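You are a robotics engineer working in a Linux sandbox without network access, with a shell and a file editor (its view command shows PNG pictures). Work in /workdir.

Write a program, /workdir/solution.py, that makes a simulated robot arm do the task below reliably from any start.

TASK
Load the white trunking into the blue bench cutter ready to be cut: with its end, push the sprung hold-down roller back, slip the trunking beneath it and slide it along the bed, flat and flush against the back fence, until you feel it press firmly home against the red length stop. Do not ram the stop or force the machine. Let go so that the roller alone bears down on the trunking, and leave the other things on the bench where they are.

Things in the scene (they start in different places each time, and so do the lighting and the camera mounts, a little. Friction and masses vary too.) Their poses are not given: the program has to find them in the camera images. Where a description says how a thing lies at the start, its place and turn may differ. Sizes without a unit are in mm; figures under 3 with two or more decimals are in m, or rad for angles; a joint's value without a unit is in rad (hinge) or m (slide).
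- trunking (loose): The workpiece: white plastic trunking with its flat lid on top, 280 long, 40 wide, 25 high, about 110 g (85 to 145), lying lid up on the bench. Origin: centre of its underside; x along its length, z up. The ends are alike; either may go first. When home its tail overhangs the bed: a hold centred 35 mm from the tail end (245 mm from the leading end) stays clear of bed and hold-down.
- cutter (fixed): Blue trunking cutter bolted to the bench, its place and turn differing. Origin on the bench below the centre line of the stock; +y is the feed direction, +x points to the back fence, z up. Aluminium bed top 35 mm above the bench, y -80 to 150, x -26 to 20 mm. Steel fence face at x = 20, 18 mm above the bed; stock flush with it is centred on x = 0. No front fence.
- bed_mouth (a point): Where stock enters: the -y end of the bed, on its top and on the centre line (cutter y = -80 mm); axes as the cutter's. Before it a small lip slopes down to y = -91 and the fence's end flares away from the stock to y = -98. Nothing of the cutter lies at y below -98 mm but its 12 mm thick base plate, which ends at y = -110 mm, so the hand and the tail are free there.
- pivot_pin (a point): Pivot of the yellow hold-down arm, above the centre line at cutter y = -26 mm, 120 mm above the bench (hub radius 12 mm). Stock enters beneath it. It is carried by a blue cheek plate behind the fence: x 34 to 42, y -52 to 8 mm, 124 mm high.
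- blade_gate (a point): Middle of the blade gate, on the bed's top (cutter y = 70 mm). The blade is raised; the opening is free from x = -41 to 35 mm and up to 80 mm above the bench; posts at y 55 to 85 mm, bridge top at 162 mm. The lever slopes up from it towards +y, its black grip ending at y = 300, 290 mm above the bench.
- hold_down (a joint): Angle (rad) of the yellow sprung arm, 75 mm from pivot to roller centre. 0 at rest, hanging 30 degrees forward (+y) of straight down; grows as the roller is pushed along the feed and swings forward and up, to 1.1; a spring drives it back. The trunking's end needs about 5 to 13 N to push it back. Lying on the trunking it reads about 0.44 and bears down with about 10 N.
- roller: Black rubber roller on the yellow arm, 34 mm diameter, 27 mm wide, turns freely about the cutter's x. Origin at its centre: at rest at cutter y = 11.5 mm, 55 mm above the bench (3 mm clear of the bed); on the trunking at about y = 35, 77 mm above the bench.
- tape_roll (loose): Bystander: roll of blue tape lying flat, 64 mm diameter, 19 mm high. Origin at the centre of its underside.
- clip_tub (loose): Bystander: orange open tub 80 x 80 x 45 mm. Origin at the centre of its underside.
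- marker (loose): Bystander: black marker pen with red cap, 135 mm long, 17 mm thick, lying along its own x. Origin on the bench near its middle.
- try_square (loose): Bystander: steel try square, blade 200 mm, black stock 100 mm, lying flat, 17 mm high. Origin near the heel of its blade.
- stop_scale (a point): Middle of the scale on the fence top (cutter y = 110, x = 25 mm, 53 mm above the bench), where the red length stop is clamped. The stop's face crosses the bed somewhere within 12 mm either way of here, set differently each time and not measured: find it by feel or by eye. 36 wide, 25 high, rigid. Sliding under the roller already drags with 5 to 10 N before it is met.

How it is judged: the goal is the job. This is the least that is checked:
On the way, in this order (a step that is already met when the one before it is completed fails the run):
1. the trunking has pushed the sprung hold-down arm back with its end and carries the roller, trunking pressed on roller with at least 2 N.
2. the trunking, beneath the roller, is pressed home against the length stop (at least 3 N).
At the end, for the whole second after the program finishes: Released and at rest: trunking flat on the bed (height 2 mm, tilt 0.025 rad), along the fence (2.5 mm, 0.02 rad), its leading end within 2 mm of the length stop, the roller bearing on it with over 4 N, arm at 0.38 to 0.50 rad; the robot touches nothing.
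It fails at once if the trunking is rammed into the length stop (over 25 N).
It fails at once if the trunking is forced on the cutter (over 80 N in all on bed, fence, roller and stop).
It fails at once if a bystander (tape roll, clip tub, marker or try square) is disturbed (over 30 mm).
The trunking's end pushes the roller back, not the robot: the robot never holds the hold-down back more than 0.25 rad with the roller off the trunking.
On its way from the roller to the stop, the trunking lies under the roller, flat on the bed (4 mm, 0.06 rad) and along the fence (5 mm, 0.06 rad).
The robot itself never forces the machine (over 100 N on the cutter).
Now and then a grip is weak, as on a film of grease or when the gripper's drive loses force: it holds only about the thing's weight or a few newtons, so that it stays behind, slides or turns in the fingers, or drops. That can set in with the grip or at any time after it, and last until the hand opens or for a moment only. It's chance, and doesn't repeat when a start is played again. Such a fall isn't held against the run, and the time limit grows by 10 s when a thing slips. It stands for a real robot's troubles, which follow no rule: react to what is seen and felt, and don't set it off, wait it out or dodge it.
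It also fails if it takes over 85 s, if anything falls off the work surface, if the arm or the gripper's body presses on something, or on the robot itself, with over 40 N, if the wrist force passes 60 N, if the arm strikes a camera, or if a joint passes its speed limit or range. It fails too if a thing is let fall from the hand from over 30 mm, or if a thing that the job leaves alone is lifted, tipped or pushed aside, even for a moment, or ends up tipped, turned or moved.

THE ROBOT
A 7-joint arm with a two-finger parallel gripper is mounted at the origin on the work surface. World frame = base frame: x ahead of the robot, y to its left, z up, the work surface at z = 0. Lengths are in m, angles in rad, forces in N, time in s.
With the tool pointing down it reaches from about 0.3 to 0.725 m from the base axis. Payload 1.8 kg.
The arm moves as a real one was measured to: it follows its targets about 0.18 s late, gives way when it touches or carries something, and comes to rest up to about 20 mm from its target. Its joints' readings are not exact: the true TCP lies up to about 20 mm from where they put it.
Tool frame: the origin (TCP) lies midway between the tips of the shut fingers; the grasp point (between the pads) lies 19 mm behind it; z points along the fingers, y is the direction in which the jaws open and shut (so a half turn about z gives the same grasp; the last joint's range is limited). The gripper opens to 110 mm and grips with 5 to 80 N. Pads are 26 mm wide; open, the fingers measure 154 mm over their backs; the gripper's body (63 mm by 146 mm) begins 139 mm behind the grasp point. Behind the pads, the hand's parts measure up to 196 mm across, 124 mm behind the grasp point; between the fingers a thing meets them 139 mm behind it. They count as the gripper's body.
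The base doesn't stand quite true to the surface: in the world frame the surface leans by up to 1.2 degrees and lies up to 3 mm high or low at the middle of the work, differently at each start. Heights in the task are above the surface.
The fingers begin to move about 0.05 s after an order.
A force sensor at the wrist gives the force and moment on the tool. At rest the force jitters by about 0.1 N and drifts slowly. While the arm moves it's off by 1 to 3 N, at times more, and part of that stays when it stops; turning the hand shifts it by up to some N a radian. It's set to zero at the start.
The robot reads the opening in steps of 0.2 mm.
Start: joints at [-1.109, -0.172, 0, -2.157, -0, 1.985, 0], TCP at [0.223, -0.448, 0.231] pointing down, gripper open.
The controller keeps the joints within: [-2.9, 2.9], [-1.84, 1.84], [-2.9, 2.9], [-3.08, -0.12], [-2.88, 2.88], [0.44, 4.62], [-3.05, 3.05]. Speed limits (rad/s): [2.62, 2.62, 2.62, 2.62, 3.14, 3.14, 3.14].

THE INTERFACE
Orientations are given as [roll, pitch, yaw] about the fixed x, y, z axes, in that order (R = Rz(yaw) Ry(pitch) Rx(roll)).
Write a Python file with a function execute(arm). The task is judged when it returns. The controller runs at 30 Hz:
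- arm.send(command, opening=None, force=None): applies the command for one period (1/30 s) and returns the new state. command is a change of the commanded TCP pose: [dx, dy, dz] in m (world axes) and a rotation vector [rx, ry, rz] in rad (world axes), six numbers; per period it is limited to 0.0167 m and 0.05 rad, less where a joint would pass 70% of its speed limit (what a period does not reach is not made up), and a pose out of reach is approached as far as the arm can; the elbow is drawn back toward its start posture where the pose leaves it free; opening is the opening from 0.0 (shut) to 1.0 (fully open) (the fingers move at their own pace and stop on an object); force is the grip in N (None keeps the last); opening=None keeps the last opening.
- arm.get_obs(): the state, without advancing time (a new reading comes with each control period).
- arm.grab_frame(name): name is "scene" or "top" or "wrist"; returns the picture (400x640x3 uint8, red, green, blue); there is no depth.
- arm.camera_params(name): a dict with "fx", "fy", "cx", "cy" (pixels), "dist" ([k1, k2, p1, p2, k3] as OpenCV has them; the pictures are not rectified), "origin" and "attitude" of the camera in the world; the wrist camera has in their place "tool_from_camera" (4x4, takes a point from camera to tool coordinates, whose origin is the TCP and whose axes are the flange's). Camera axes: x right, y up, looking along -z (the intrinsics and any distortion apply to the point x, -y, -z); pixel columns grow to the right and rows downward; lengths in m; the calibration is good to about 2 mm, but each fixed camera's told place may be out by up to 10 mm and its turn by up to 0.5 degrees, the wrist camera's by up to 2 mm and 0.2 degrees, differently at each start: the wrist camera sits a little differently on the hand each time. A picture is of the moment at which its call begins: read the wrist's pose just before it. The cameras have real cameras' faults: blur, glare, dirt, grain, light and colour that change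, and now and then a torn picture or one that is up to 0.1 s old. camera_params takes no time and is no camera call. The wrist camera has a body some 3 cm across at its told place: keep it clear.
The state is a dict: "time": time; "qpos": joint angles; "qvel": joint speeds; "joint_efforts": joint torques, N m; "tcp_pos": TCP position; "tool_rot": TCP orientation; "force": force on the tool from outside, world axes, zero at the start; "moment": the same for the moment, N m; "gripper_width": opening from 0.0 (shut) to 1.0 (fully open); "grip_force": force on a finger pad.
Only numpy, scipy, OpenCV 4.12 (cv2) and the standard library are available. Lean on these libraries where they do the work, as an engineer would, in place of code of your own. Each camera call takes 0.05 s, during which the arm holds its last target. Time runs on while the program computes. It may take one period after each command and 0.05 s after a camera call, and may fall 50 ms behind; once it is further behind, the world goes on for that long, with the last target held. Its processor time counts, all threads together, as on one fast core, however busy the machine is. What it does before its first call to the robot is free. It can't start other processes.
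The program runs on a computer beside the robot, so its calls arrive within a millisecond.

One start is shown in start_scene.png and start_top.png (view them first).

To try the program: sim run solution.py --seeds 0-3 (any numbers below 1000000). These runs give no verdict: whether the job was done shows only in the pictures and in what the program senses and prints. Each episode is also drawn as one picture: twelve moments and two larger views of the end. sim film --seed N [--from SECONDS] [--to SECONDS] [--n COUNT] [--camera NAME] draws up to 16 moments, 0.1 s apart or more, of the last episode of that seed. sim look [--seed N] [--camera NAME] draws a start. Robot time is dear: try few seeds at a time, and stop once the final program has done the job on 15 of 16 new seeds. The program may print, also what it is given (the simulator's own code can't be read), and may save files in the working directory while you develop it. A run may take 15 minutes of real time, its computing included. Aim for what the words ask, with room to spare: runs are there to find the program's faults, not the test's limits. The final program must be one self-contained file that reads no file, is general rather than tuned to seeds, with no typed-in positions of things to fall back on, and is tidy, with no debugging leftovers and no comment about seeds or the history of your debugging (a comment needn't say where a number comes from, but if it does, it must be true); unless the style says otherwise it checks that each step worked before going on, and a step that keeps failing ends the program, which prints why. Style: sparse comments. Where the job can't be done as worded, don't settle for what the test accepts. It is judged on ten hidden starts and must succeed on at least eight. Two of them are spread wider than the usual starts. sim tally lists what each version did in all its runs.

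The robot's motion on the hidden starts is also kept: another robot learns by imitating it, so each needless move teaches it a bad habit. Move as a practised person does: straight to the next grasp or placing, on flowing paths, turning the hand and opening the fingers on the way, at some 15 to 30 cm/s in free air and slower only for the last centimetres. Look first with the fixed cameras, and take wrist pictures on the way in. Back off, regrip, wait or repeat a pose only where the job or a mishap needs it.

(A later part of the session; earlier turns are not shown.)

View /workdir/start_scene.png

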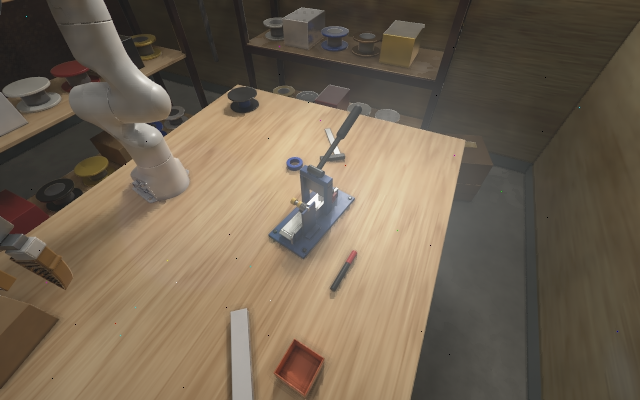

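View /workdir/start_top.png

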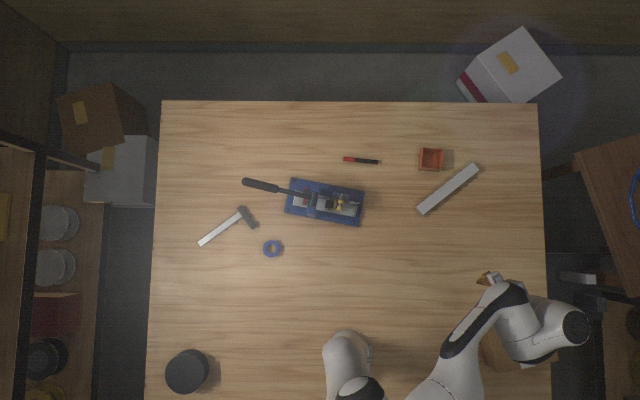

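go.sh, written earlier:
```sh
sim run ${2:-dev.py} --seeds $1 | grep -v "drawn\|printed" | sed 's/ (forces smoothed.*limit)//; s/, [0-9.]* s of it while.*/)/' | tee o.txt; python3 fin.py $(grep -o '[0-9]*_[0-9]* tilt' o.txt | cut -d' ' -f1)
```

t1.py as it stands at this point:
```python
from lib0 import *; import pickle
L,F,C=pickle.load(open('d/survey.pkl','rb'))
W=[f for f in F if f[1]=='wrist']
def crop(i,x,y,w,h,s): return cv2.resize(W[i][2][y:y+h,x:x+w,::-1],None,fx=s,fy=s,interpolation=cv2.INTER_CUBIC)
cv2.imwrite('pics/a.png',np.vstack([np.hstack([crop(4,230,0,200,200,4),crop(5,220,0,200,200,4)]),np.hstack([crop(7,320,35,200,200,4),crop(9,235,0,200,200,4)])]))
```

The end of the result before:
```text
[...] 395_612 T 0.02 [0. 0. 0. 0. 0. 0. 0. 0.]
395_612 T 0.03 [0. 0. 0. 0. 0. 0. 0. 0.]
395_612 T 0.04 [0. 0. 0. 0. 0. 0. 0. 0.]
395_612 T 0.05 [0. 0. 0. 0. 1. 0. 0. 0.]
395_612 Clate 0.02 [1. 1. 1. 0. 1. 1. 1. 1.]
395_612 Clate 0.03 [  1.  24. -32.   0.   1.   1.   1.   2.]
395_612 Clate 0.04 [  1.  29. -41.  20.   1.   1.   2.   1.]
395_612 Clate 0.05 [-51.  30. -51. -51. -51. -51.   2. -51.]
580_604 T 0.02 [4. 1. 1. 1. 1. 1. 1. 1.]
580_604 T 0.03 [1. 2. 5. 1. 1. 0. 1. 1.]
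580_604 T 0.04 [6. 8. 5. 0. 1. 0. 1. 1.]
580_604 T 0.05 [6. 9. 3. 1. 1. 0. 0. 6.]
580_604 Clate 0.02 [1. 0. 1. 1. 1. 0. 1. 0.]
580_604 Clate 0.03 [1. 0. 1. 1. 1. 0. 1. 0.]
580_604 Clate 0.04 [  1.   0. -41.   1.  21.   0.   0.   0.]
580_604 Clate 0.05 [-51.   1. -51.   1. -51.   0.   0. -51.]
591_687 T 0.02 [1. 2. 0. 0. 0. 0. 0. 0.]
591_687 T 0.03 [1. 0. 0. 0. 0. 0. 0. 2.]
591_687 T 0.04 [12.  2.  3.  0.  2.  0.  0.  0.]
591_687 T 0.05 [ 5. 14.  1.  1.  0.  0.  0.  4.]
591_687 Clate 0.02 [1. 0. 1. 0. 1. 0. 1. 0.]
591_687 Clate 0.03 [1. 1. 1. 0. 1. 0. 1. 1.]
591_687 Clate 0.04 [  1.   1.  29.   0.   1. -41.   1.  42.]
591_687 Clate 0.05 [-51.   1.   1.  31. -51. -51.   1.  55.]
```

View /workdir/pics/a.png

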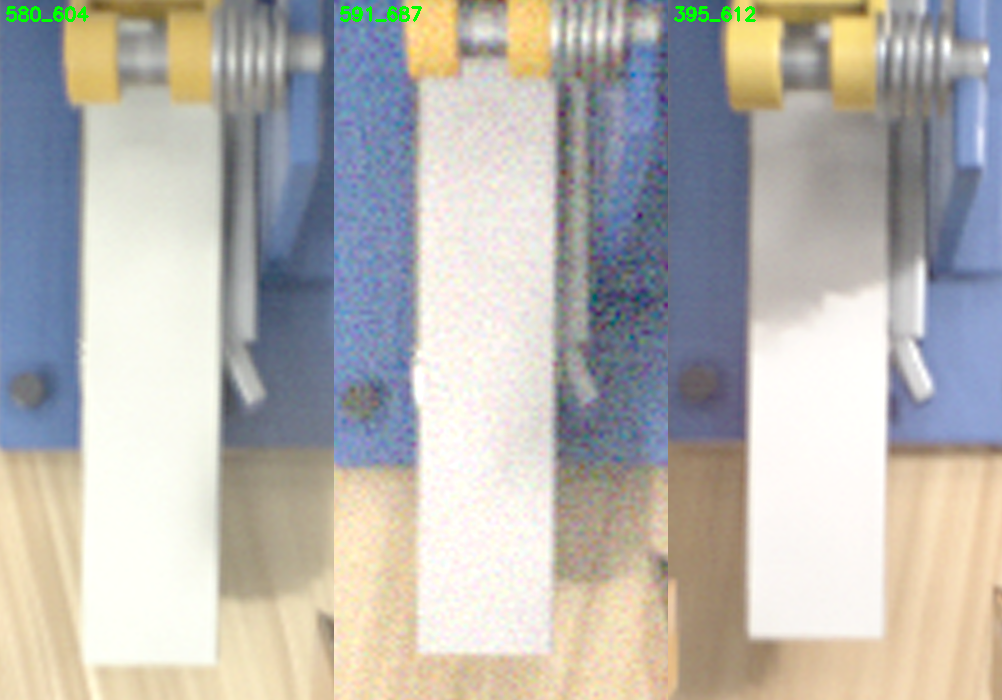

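```bash
cd /workdir && md5sum solution.py; sim run solution.py --seeds 200-207 | sed 's/ (forces smoothed.*limit)//' | grep -v printed
```

```text
30fa0ca1f5eed5d9f342783224c08709  solution.py
seed 200: ran (15.43 s, 0.08 s of it while the program computed)
  peaks: {'wrist_N': 14.55, 'joint_speed': 0.5}
    The trunking was pressed home with 13 N.
    It lies with its end at 110 mm, -0.5 mm off the fence and turned by -0.004 rad.
seed 201: ran (17.31 s, 0.09 s of it while the program computed)
  peaks: {'wrist_N': 21.18, 'joint_speed': 0.45}
    The trunking was pressed home with 20 N.
    It lies with its end at 114 mm, -1.7 mm off the fence and turned by -0.009 rad.
seed 202: ran (17.55 s, 0.08 s of it while the program computed)
  peaks: {'wrist_N': 15.16, 'joint_speed': 0.45}
    The trunking was pressed home with 13 N.
    It lies with its end at 104 mm, 1.6 mm off the fence and turned by -0.014 rad.
seed 203: ran (17.51 s, 0.07 s of it while the program computed)
  peaks: {'wrist_N': 16.97, 'joint_speed': 0.6}
    The trunking was pressed home with 16 N.
    It lies with its end at 104 mm, -0.9 mm off the fence and turned by -0.011 rad.
seed 204: ran (16.35 s, 0.08 s of it while the program computed)
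  peaks: {'wrist_N': 14.85, 'joint_speed': 0.39}
    The trunking was pressed home with 13 N.
    It lies with its end at 98 mm, -0.6 mm off the fence and turned by -0.005 rad.
seed 205: ran (15.48 s, 0.1 s of it while the program computed)
  peaks: {'wrist_N': 18.27, 'joint_speed': 0.32}
    The trunking was pressed home with 16 N.
    It lies with its end at 108 mm, 0.4 mm off the fence and turned by -0.008 rad.
seed 206: ran (16.65 s, 0.1 s of it while the program computed)
  peaks: {'wrist_N': 15.04, 'joint_speed': 0.46}
    The trunking was pressed home with 13 N.
    It lies with its end at 117 mm, 0.3 mm off the fence and turned by -0.009 rad.
seed 207: ran (16.5 s, 0.08 s of it while the program computed)
  peaks: {'wrist_N': 15.13, 'joint_speed': 0.51}
    The trunking was pressed home with 14 N.
    It lies with its end at 116 mm, 0.7 mm off the fence and turned by -0.003 rad.
seed 200 drawn, picture: /workdir/pics/film_61_200.png
seed 201 drawn, picture: /workdir/pics/film_61_201.png
seed 202 drawn, picture: /workdir/pics/film_61_202.png
seed 203 drawn, picture: /workdir/pics/film_61_203.png
seed 204 drawn, picture: /workdir/pics/film_61_204.png
seed 205 drawn, picture: /workdir/pics/film_61_205.png
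seed 206 drawn, picture: /workdir/pics/film_61_206.png
seed 207 drawn, picture: /workdir/pics/film_61_207.png
8 run
```

```bash
cd /workdir && cat > ends.py <<'E'
import cv2,numpy as np,glob,sys
ims=[]
for s in sys.argv[1:]:
    f=sorted(glob.glob(f'pics/film_*_{s}.png'))[-1]; im=cv2.imread(f)
    w=cv2.resize(im[675:975,190:410],None,fx=2,fy=2,interpolation=cv2.INTER_CUBIC)
    a=np.vstack([cv2.resize(im[0:225,0:300],(400,300)),cv2.resize(im[450:675,900:1200],(400,300))])
    o=np.hstack([w,a]); cv2.putText(o,s,(5,30),0,1,(0,255,0),2); ims.append(o)
cv2.imwrite('pics/a.png',np.vstack([np.hstack(ims[i:i+2]) for i in range(0,len(ims),2)]))
E
python3 ends.py 200 201 202 203 204 205 206 207
```

View /workdir/pics/a.png

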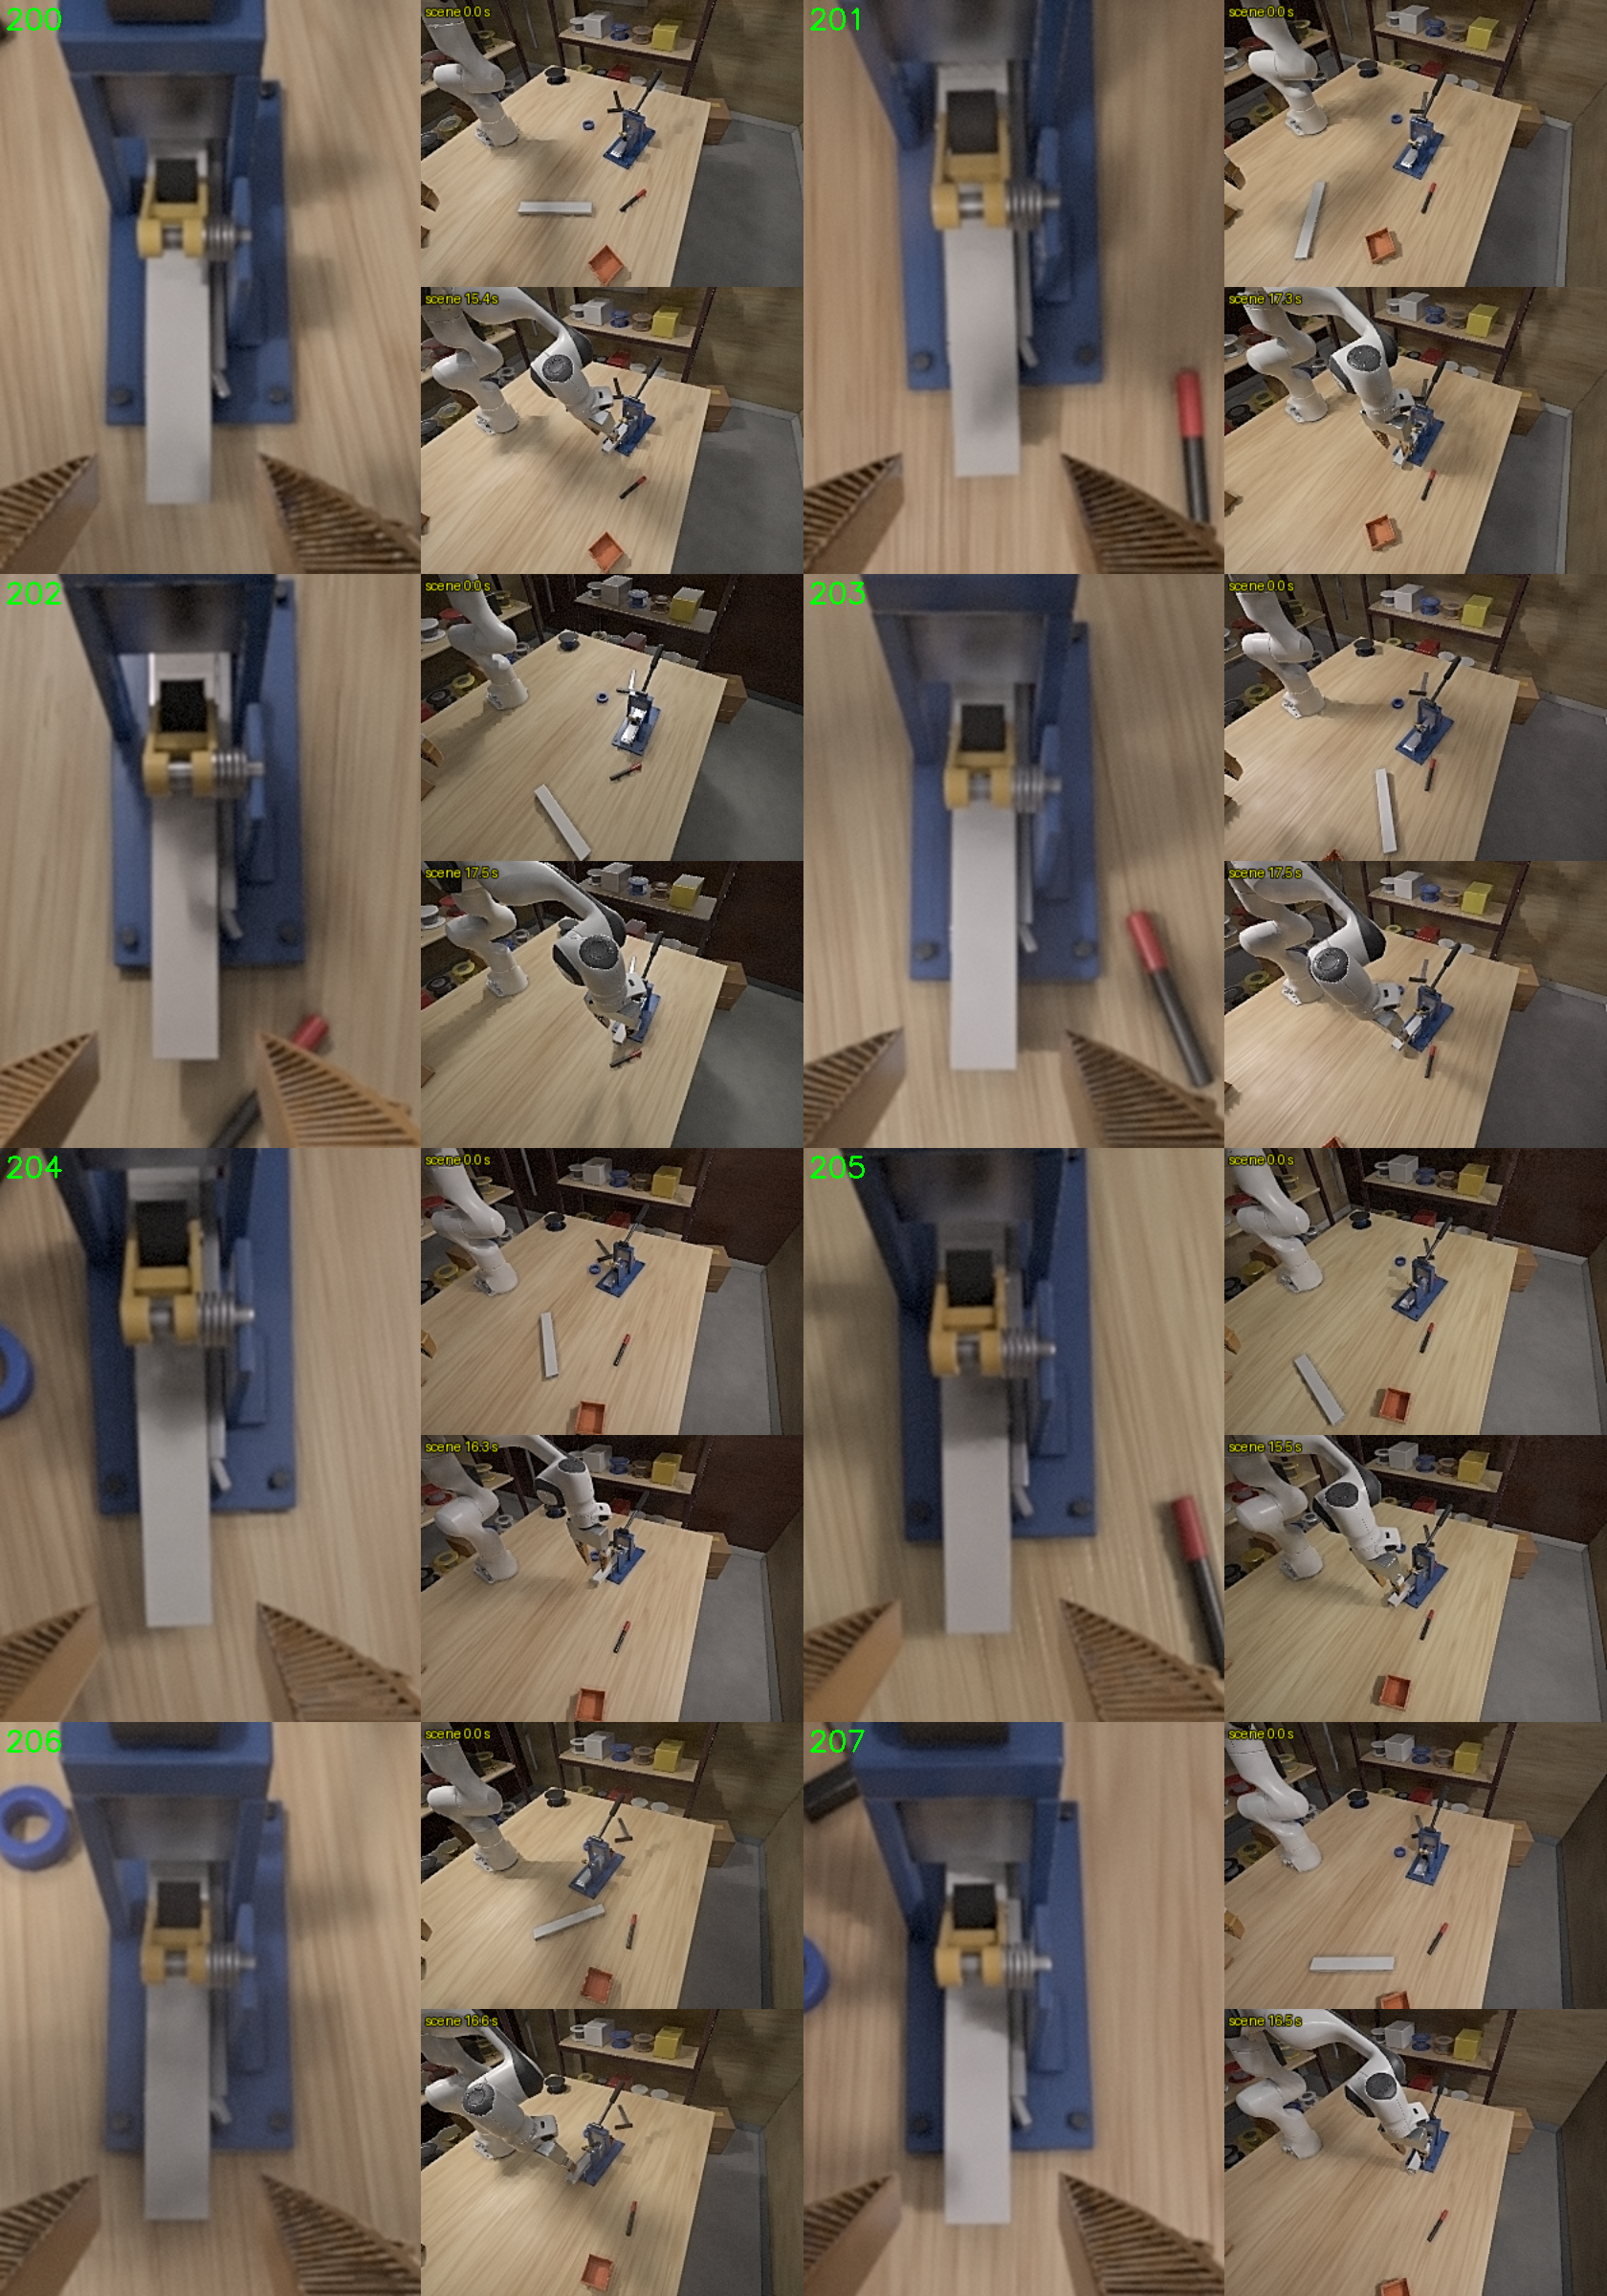

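```bash
cd /workdir && cat fin.py; sh go.sh 202; t=$(ls -t d/run_* | head -1| cut -c7-13); python3 an.py $t l 8 16 6 | cut -c1-210
```

View /workdir/pics/a.png

```text
from solution import *; import pickle,sys,dbg
np.set_printoptions(suppress=True,linewidth=220,precision=1)
ims=[]
for tag in sys.argv[1:]:
  try:
    D=pickle.load(open(f'd/run_{tag}.pkl','rb')); L=D['L']; l=L[-1]; im,p=D['fin']['wrist']
    v=View(im,p,l['pose']@FLIP); v.hide_hand(l['pose']@FLIP,.074); v2=copy.copy(v); v2.hidden=v.hidden.copy(); v2.hide(apply(l['loose'],TRUNKING_BOX))
    C,_,m=fit_cutter(v2,l['C'],spread(.005,.008,.008,.005,.005,.02))
    T0=C@stock(0,(inv(l['C'])@l['loose']@LEAD)[1,3],BED); v.hide(apply(C,box((-.03,.05),(-.05,.2),(.03,.13))))
    T,_,m2=fit_trunking(v,T0,spread(.005,.004,.0002,.001,.001,.03)); S=inv(C)@T
    F=[x for x in L if x['ph']=='feed']; R=l['C'][:3,:3]; f=np.array([(x['o']['force']-x['tare'])@R for x in F])
    P=np.array([[(inv(x['C'])@x['pose']@x['held']@LEAD)[1,3],*(inv(x['C'])@x['pose']@x['held']@pose((HOLD,0,0)))[[0,2],3]] for x in F])*1e3; k=P[:,0]>15
    ts=np.array([x['t'] for x in F]); vel=(P[4:,0]-P[:-4,0])/(ts[4:]-ts[:-4])
    print(tag,'lead',(S@LEAD)[:2,3]*1e3,'mid x %.1f yaw %.0f'%(S[0,3]*1e3,(heading(S)-np.pi/2)*1e3),'| pressed y %.1f'%P[-1,0],'push end %.1f drag %.1f'%(-f[-1,1],-np.median(f[(P[:,0]>50)&(P[:,0]<90),1])),'padx',np.array([P[k,1].min(),P[k,1].max()]),'padz',np.array([P[k,2].min(),P[k,2].max()]),'Fx %.1f Fz %.1f..%.1f'%(f[-1,0],f[k,2].min(),f[k,2].max()),'v90 %.0f'%vel[P[2:-2,0]>90].max(),'T %.1f'%l['t'])
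    X,Y=np.meshgrid(np.arange(-.045,.055,.0003),np.arange(.02,-.19,-.0003)); uv=v.project(apply(C,np.dstack([X,Y,X*0+.058])))
    r=cv2.remap(im,uv.astype(np.float32),None,cv2.INTER_CUBIC)[:,:,::-1].astype(float); r=np.uint8(np.clip(r/np.percentile(r,97),0,1)**.7*255).copy(); cv2.putText(r,tag,(5,20),0,.6,(0,255,0),2); ims.append(r)
  except Exception as e: print(tag,"no result",repr(e))
cv2.imwrite('pics/a.png',dbg.grid(ims,min(len(ims),4)))
seed 202: ran (23.28 s)
  peaks: {'wrist_N': 13.8, 'joint_speed': 0.45}
    Gripping the trunking again: it moved in the fingers.
    The trunking was pressed home with 13 N.
    It lies with its end at 104 mm, 0.6 mm off the fence and turned by -0.004 rad.
    638_625 tilt 0.28 reach@0.3 close@3.1 carry@3.3 set_down@5.7 let_go@9.2 shift_grip@9.6 close@10.1 carry@10.3 seat@11.8 feed@13.2 unload@19.6 let_go@19.9 withdraw@20.4
1 run
638_625 lead [ -0.  104.1] mid x -0.5 yaw -3 | pressed y 104.2 push end 13.5 drag 8.0 padx [-0.7  0.1] padz [35.4 38.9] Fx -2.3 Fz -1.4..4.4 v90 26 T 21.1
t ph | lead xyz, rot(pitch,roll,yaw) | err goal | trim | F | M
 8.00 set_d    33.3 -261.8   24.2    17  -16 -886 |    -1    1    5   -1   -1    2 |    7  -5   2 -11 -23  15 |   -0.3  -1.4   0.2 |  -0.49  0.68 -0.03 w35.9 g60 s0.0 l0.0 pad -157.9  18.9
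 8.20 set_d    33.1 -262.1   20.5    19  -15 -885 |    -1    1    5    0   -0    3 |    8  -5   1 -11 -23  14 |   -0.7  -1.2   0.3 |  -0.44  0.70  0.06 w35.9 g60 s0.0 l0.0 pad -158.0  14.9
 8.40 set_d    33.8 -262.3   16.7    20  -15 -885 |    -1    0    5    1   -1    3 |    9  -6   0 -12 -22  12 |   -0.8  -1.1   0.5 |  -0.33  0.66  0.11 w35.9 g60 s0.0 l0.0 pad -157.3  11.0
 8.60 set_d    34.5 -262.4   13.0    20  -15 -885 |    -0    0    4    1   -1    2 |    9  -6  -0 -13 -22  10 |   -0.9  -1.5   1.2 |  -0.26  0.66  0.17 w35.9 g60 s0.0 l0.0 pad -156.6   7.2
 8.80 set_d    34.9 -262.6    9.6    19  -15 -886 |     0    0    5    1   -1    2 |    9  -6  -1 -13 -21   8 |   -1.3  -1.0   1.1 |  -0.19  0.61  0.23 w35.9 g60 s0.0 l0.0 pad -156.3   3.9
 9.00 set_d    35.1 -262.8    7.7    20  -16 -886 |     0   -0    2   -0   -1    0 |    9  -6   7 -14 -20   7 |   -2.4  -0.4   4.1 |   0.22  0.67  0.38 w35.9 g60 s0.0 l0.0 pad -156.2   1.8
 9.25 let_g    34.5 -261.4    3.1    -0   -0 -874 |     3   -2    3   -4   -6    1 |    8  -6   6 -14 -19   7 |   -0.4  -0.4   0.5 |  -0.23  0.66  0.23 w37.6 g17 s0.0 l0.0 pad -154.9   3.1
 9.45 let_g    34.5 -261.4    3.1    -0   -0 -874 |     4   -2    4   -4   -7    2 |    8  -6   6 -14 -19   7 |    0.4  -0.7  -0.1 |  -0.45  0.66 -0.02 w72.9 g0 s0.0 l0.0 pad -154.9   3.1
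 9.70 shift    35.6 -261.4    3.9     4   -2 -869 |     4   -2    3    5  -20   -2 |    7  -5   5 -12 -15   6 |    0.3  -0.7  -0.3 |  -0.43  0.65 -0.01 w74.1 g0 s0.0 l0.0 pad -152.9   2.9
 9.90 shift    35.6 -261.4    3.9     4   -2 -869 |     2   -1    3   19  -43   -1 |    4  -4   3 -14  -4   5 |   -0.6  -1.5   0.2 |  -0.47  0.67 -0.01 w74.1 g0 s0.0 l0.0 pad -152.9   2.9
10.15 close    35.6 -261.1    4.2     5   -3 -868 |     4    2    2    5  -18    5 |    4  -4   2 -14  -0   4 |    0.6  -0.5   0.2 |  -0.38  0.56 -0.02 w54.2 g0 s0.0 l0.0 pad -152.8   2.8
10.40 carry    37.4 -256.5   -6.8   -40   10 -863 |     5    3   -1    3  -15    6 |    2  -6   1 -15   7   0 |    0.4  -0.3   0.3 |  -0.22  0.38  0.00 w35.5 g60 s0.0 l0.0 pad -150.1   2.8
10.70 carry    35.3 -265.3   -6.2   -51   13 -871 |     1   -4  -23   -6   -7  -10 |   -1  -6   4 -14  18  -3 |   -0.1  -0.3  -1.6 |  -0.34  0.67  0.06 w35.5 g60 s0.0 l0.0 pad -153.5   6.2
10.95 carry    33.3 -257.3   19.8   -51   26 -830 |   -20  -14  -33   -9   14 -154 |   -2  -4   7 -11  18   2 |    0.3  -1.2  -0.8 |  -0.59  0.65 -0.02 w35.5 g60 s0.0 l0.0 pad -148.8  33.5
11.25 carry    21.6 -202.9   69.8   -44   21 -615 |   -35  -16    4  -17   18 -195 |   -1  -4   7 -11  16   5 |   -0.4  -1.5  -0.1 |  -0.72  0.72  0.05 w35.5 g60 s0.0 l0.0 pad -120.8  81.4
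11.50 carry     5.9 -145.7   83.5   -32   15 -366 |   -50  -25   16  -24   16 -241 |   -1  -4   6 -10  16   6 |    0.6  -1.1  -0.7 |  -0.83  0.25 -0.06 w35.5 g60 s0.0 l0.0 pad  -82.4  91.9
11.80 carry    -7.0  -88.7   76.7   -13   20  -92 |   -20   -4    7  -12   19  -92 |   -1  -4   6 -10  14   6 |    2.1  -0.5  -1.6 |  -0.86 -0.07 -0.03 w35.5 g60 s0.0 l0.0 pad  -29.8  80.1
12.05 seat     -0.8  -81.6   73.5    -0   20  -30 |    -1    1    1   -2   18  -29 |   -2  -7   6  -8   9   8 |   -0.7  -1.0  -0.1 |  -0.97 -0.08 -0.06 w35.5 g60 s0.0 l0.0 pad   -8.2  73.6
12.35 seat     -3.7  -86.6   71.5     2   18  -17 |    -2  -14    8    1   17  -17 |   -3  -4   5  -6  -4  25 |    0.3   0.3   0.5 |  -1.01 -0.05 -0.04 w35.5 g60 s0.0 l0.0 pad   -8.0  71.1
12.60 seat     -6.2  -78.8   58.0     1   14   -1 |    -0  -22    7    1   13   -1 |   -2   1   4  -6 -14  30 |    0.3   0.9  -0.7 |  -1.09 -0.01 -0.01 w35.5 g60 s0.0 l0.0 pad   -6.4  57.6
12.90 seat     -5.8  -55.6   41.1     2    4   11 |     3  -10   -1    2    4   10 |   -3   3   7  -6 -17  26 |   -0.2  -0.2  -0.4 |  -0.99 -0.05 -0.04 w35.5 g60 s0.0 l0.0 pad   -3.0  40.5
13.15 feed     -8.8  -43.3   38.1     4    2   12 |     0   -3    0    3    2   13 |   -4   3   9  -7 -18  18 |   -0.2   0.1  -0.0 |  -0.98  0.00 -0.01 w35.5 g60 s0.0 l2.0 pad   -5.7  37.3
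13.45 feed     -8.9  -38.3   40.4     6   -2    8 |    -3   -6    2    5   -3   14 |   -3   2   9 -11 -17   7 |   -0.1  -0.6  -0.0 |  -1.05  0.02 -0.01 w35.5 g60 s0.0 l2.0 pad   -6.9  39.0
13.70 feed     -4.5  -30.4   40.2     4   -7    5 |    -3   -8    2    4   -7   20 |   -2   3   8 -15 -11  -3 |   -0.3   0.1   0.4 |  -1.00  0.05 -0.01 w35.5 g60 s0.0 l2.0 pad   -3.4  39.2
14.00 feed     -0.4  -19.7   35.9    -2    2   -5 |    -2   -2   -0   -2    2   11 |   -1   2   7 -15  -9 -12 |   -0.8  -0.5   0.1 |  -1.04  0.23  0.17 w35.5 g60 s0.6 l2.0 pad   -1.7  36.4
14.25 feed      0.2  -18.4   35.4    -2    5  -10 |    -3   -4   -1   -2    5    6 |    0   1   7 -13 -12 -18 |   -1.5  -0.8   0.3 |  -1.07  0.30  0.26 w35.5 g60 s1.0 l2.0 pad   -2.2  35.8
14.55 feed      1.3  -16.4   35.9    -1    3  -13 |    -3   -5   -1   -1    3    3 |    3   3   8 -12 -16 -21 |   -1.8  -1.3  -0.1 |  -1.24  0.50  0.44 w35.5 g60 s1.0 l2.0 pad   -2.0  36.2
14.80 feed      1.6  -12.4   35.8    -1    3  -12 |    -2   -6   -1   -1    3    4 |    4   5   8 -11 -18 -24 |   -2.4  -1.4  -0.0 |  -1.27  0.61  0.54 w35.5 g60 s1.0 l2.0 pad   -1.4  36.1
15.10 feed      2.4   -6.9   34.2    -7    1  -12 |    -1   -9   -1   -7    1    3 |    6   7   9  -8 -20 -28 |   -2.8  -3.8  -0.0 |  -2.13  0.90  0.77 w35.5 g60 s1.0 l2.0 pad   -0.6  35.9
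15.35 feed      3.0   -6.9   32.0   -16   -2  -15 |    -2  -15   -1  -16   -2    1 |    7  13  10   4 -19 -29 |   -3.2  -6.9   0.3 |  -2.93  0.98  0.84 w35.5 g60 s1.0 l2.0 pad   -0.7  36.0
15.65 feed      3.4   -4.7   32.3   -17   -3  -16 |    -2  -14   -0  -17   -3   -0 |    8  23  10  23 -16 -30 |   -3.6  -8.4  -0.1 |  -3.48  1.12  0.92 w35.5 g60 s0.9 l2.0 pad   -0.6  36.6
15.90 feed      3.3    1.5   32.9   -10    0  -16 |    -1  -15   -2  -10    0   -0 |    9  30  10  33 -15 -29 |   -3.6  -9.7  -0.4 |  -3.93  1.09  0.93 w35.5 g60 s0.8 l2.0 pad   -0.7  35.4
```

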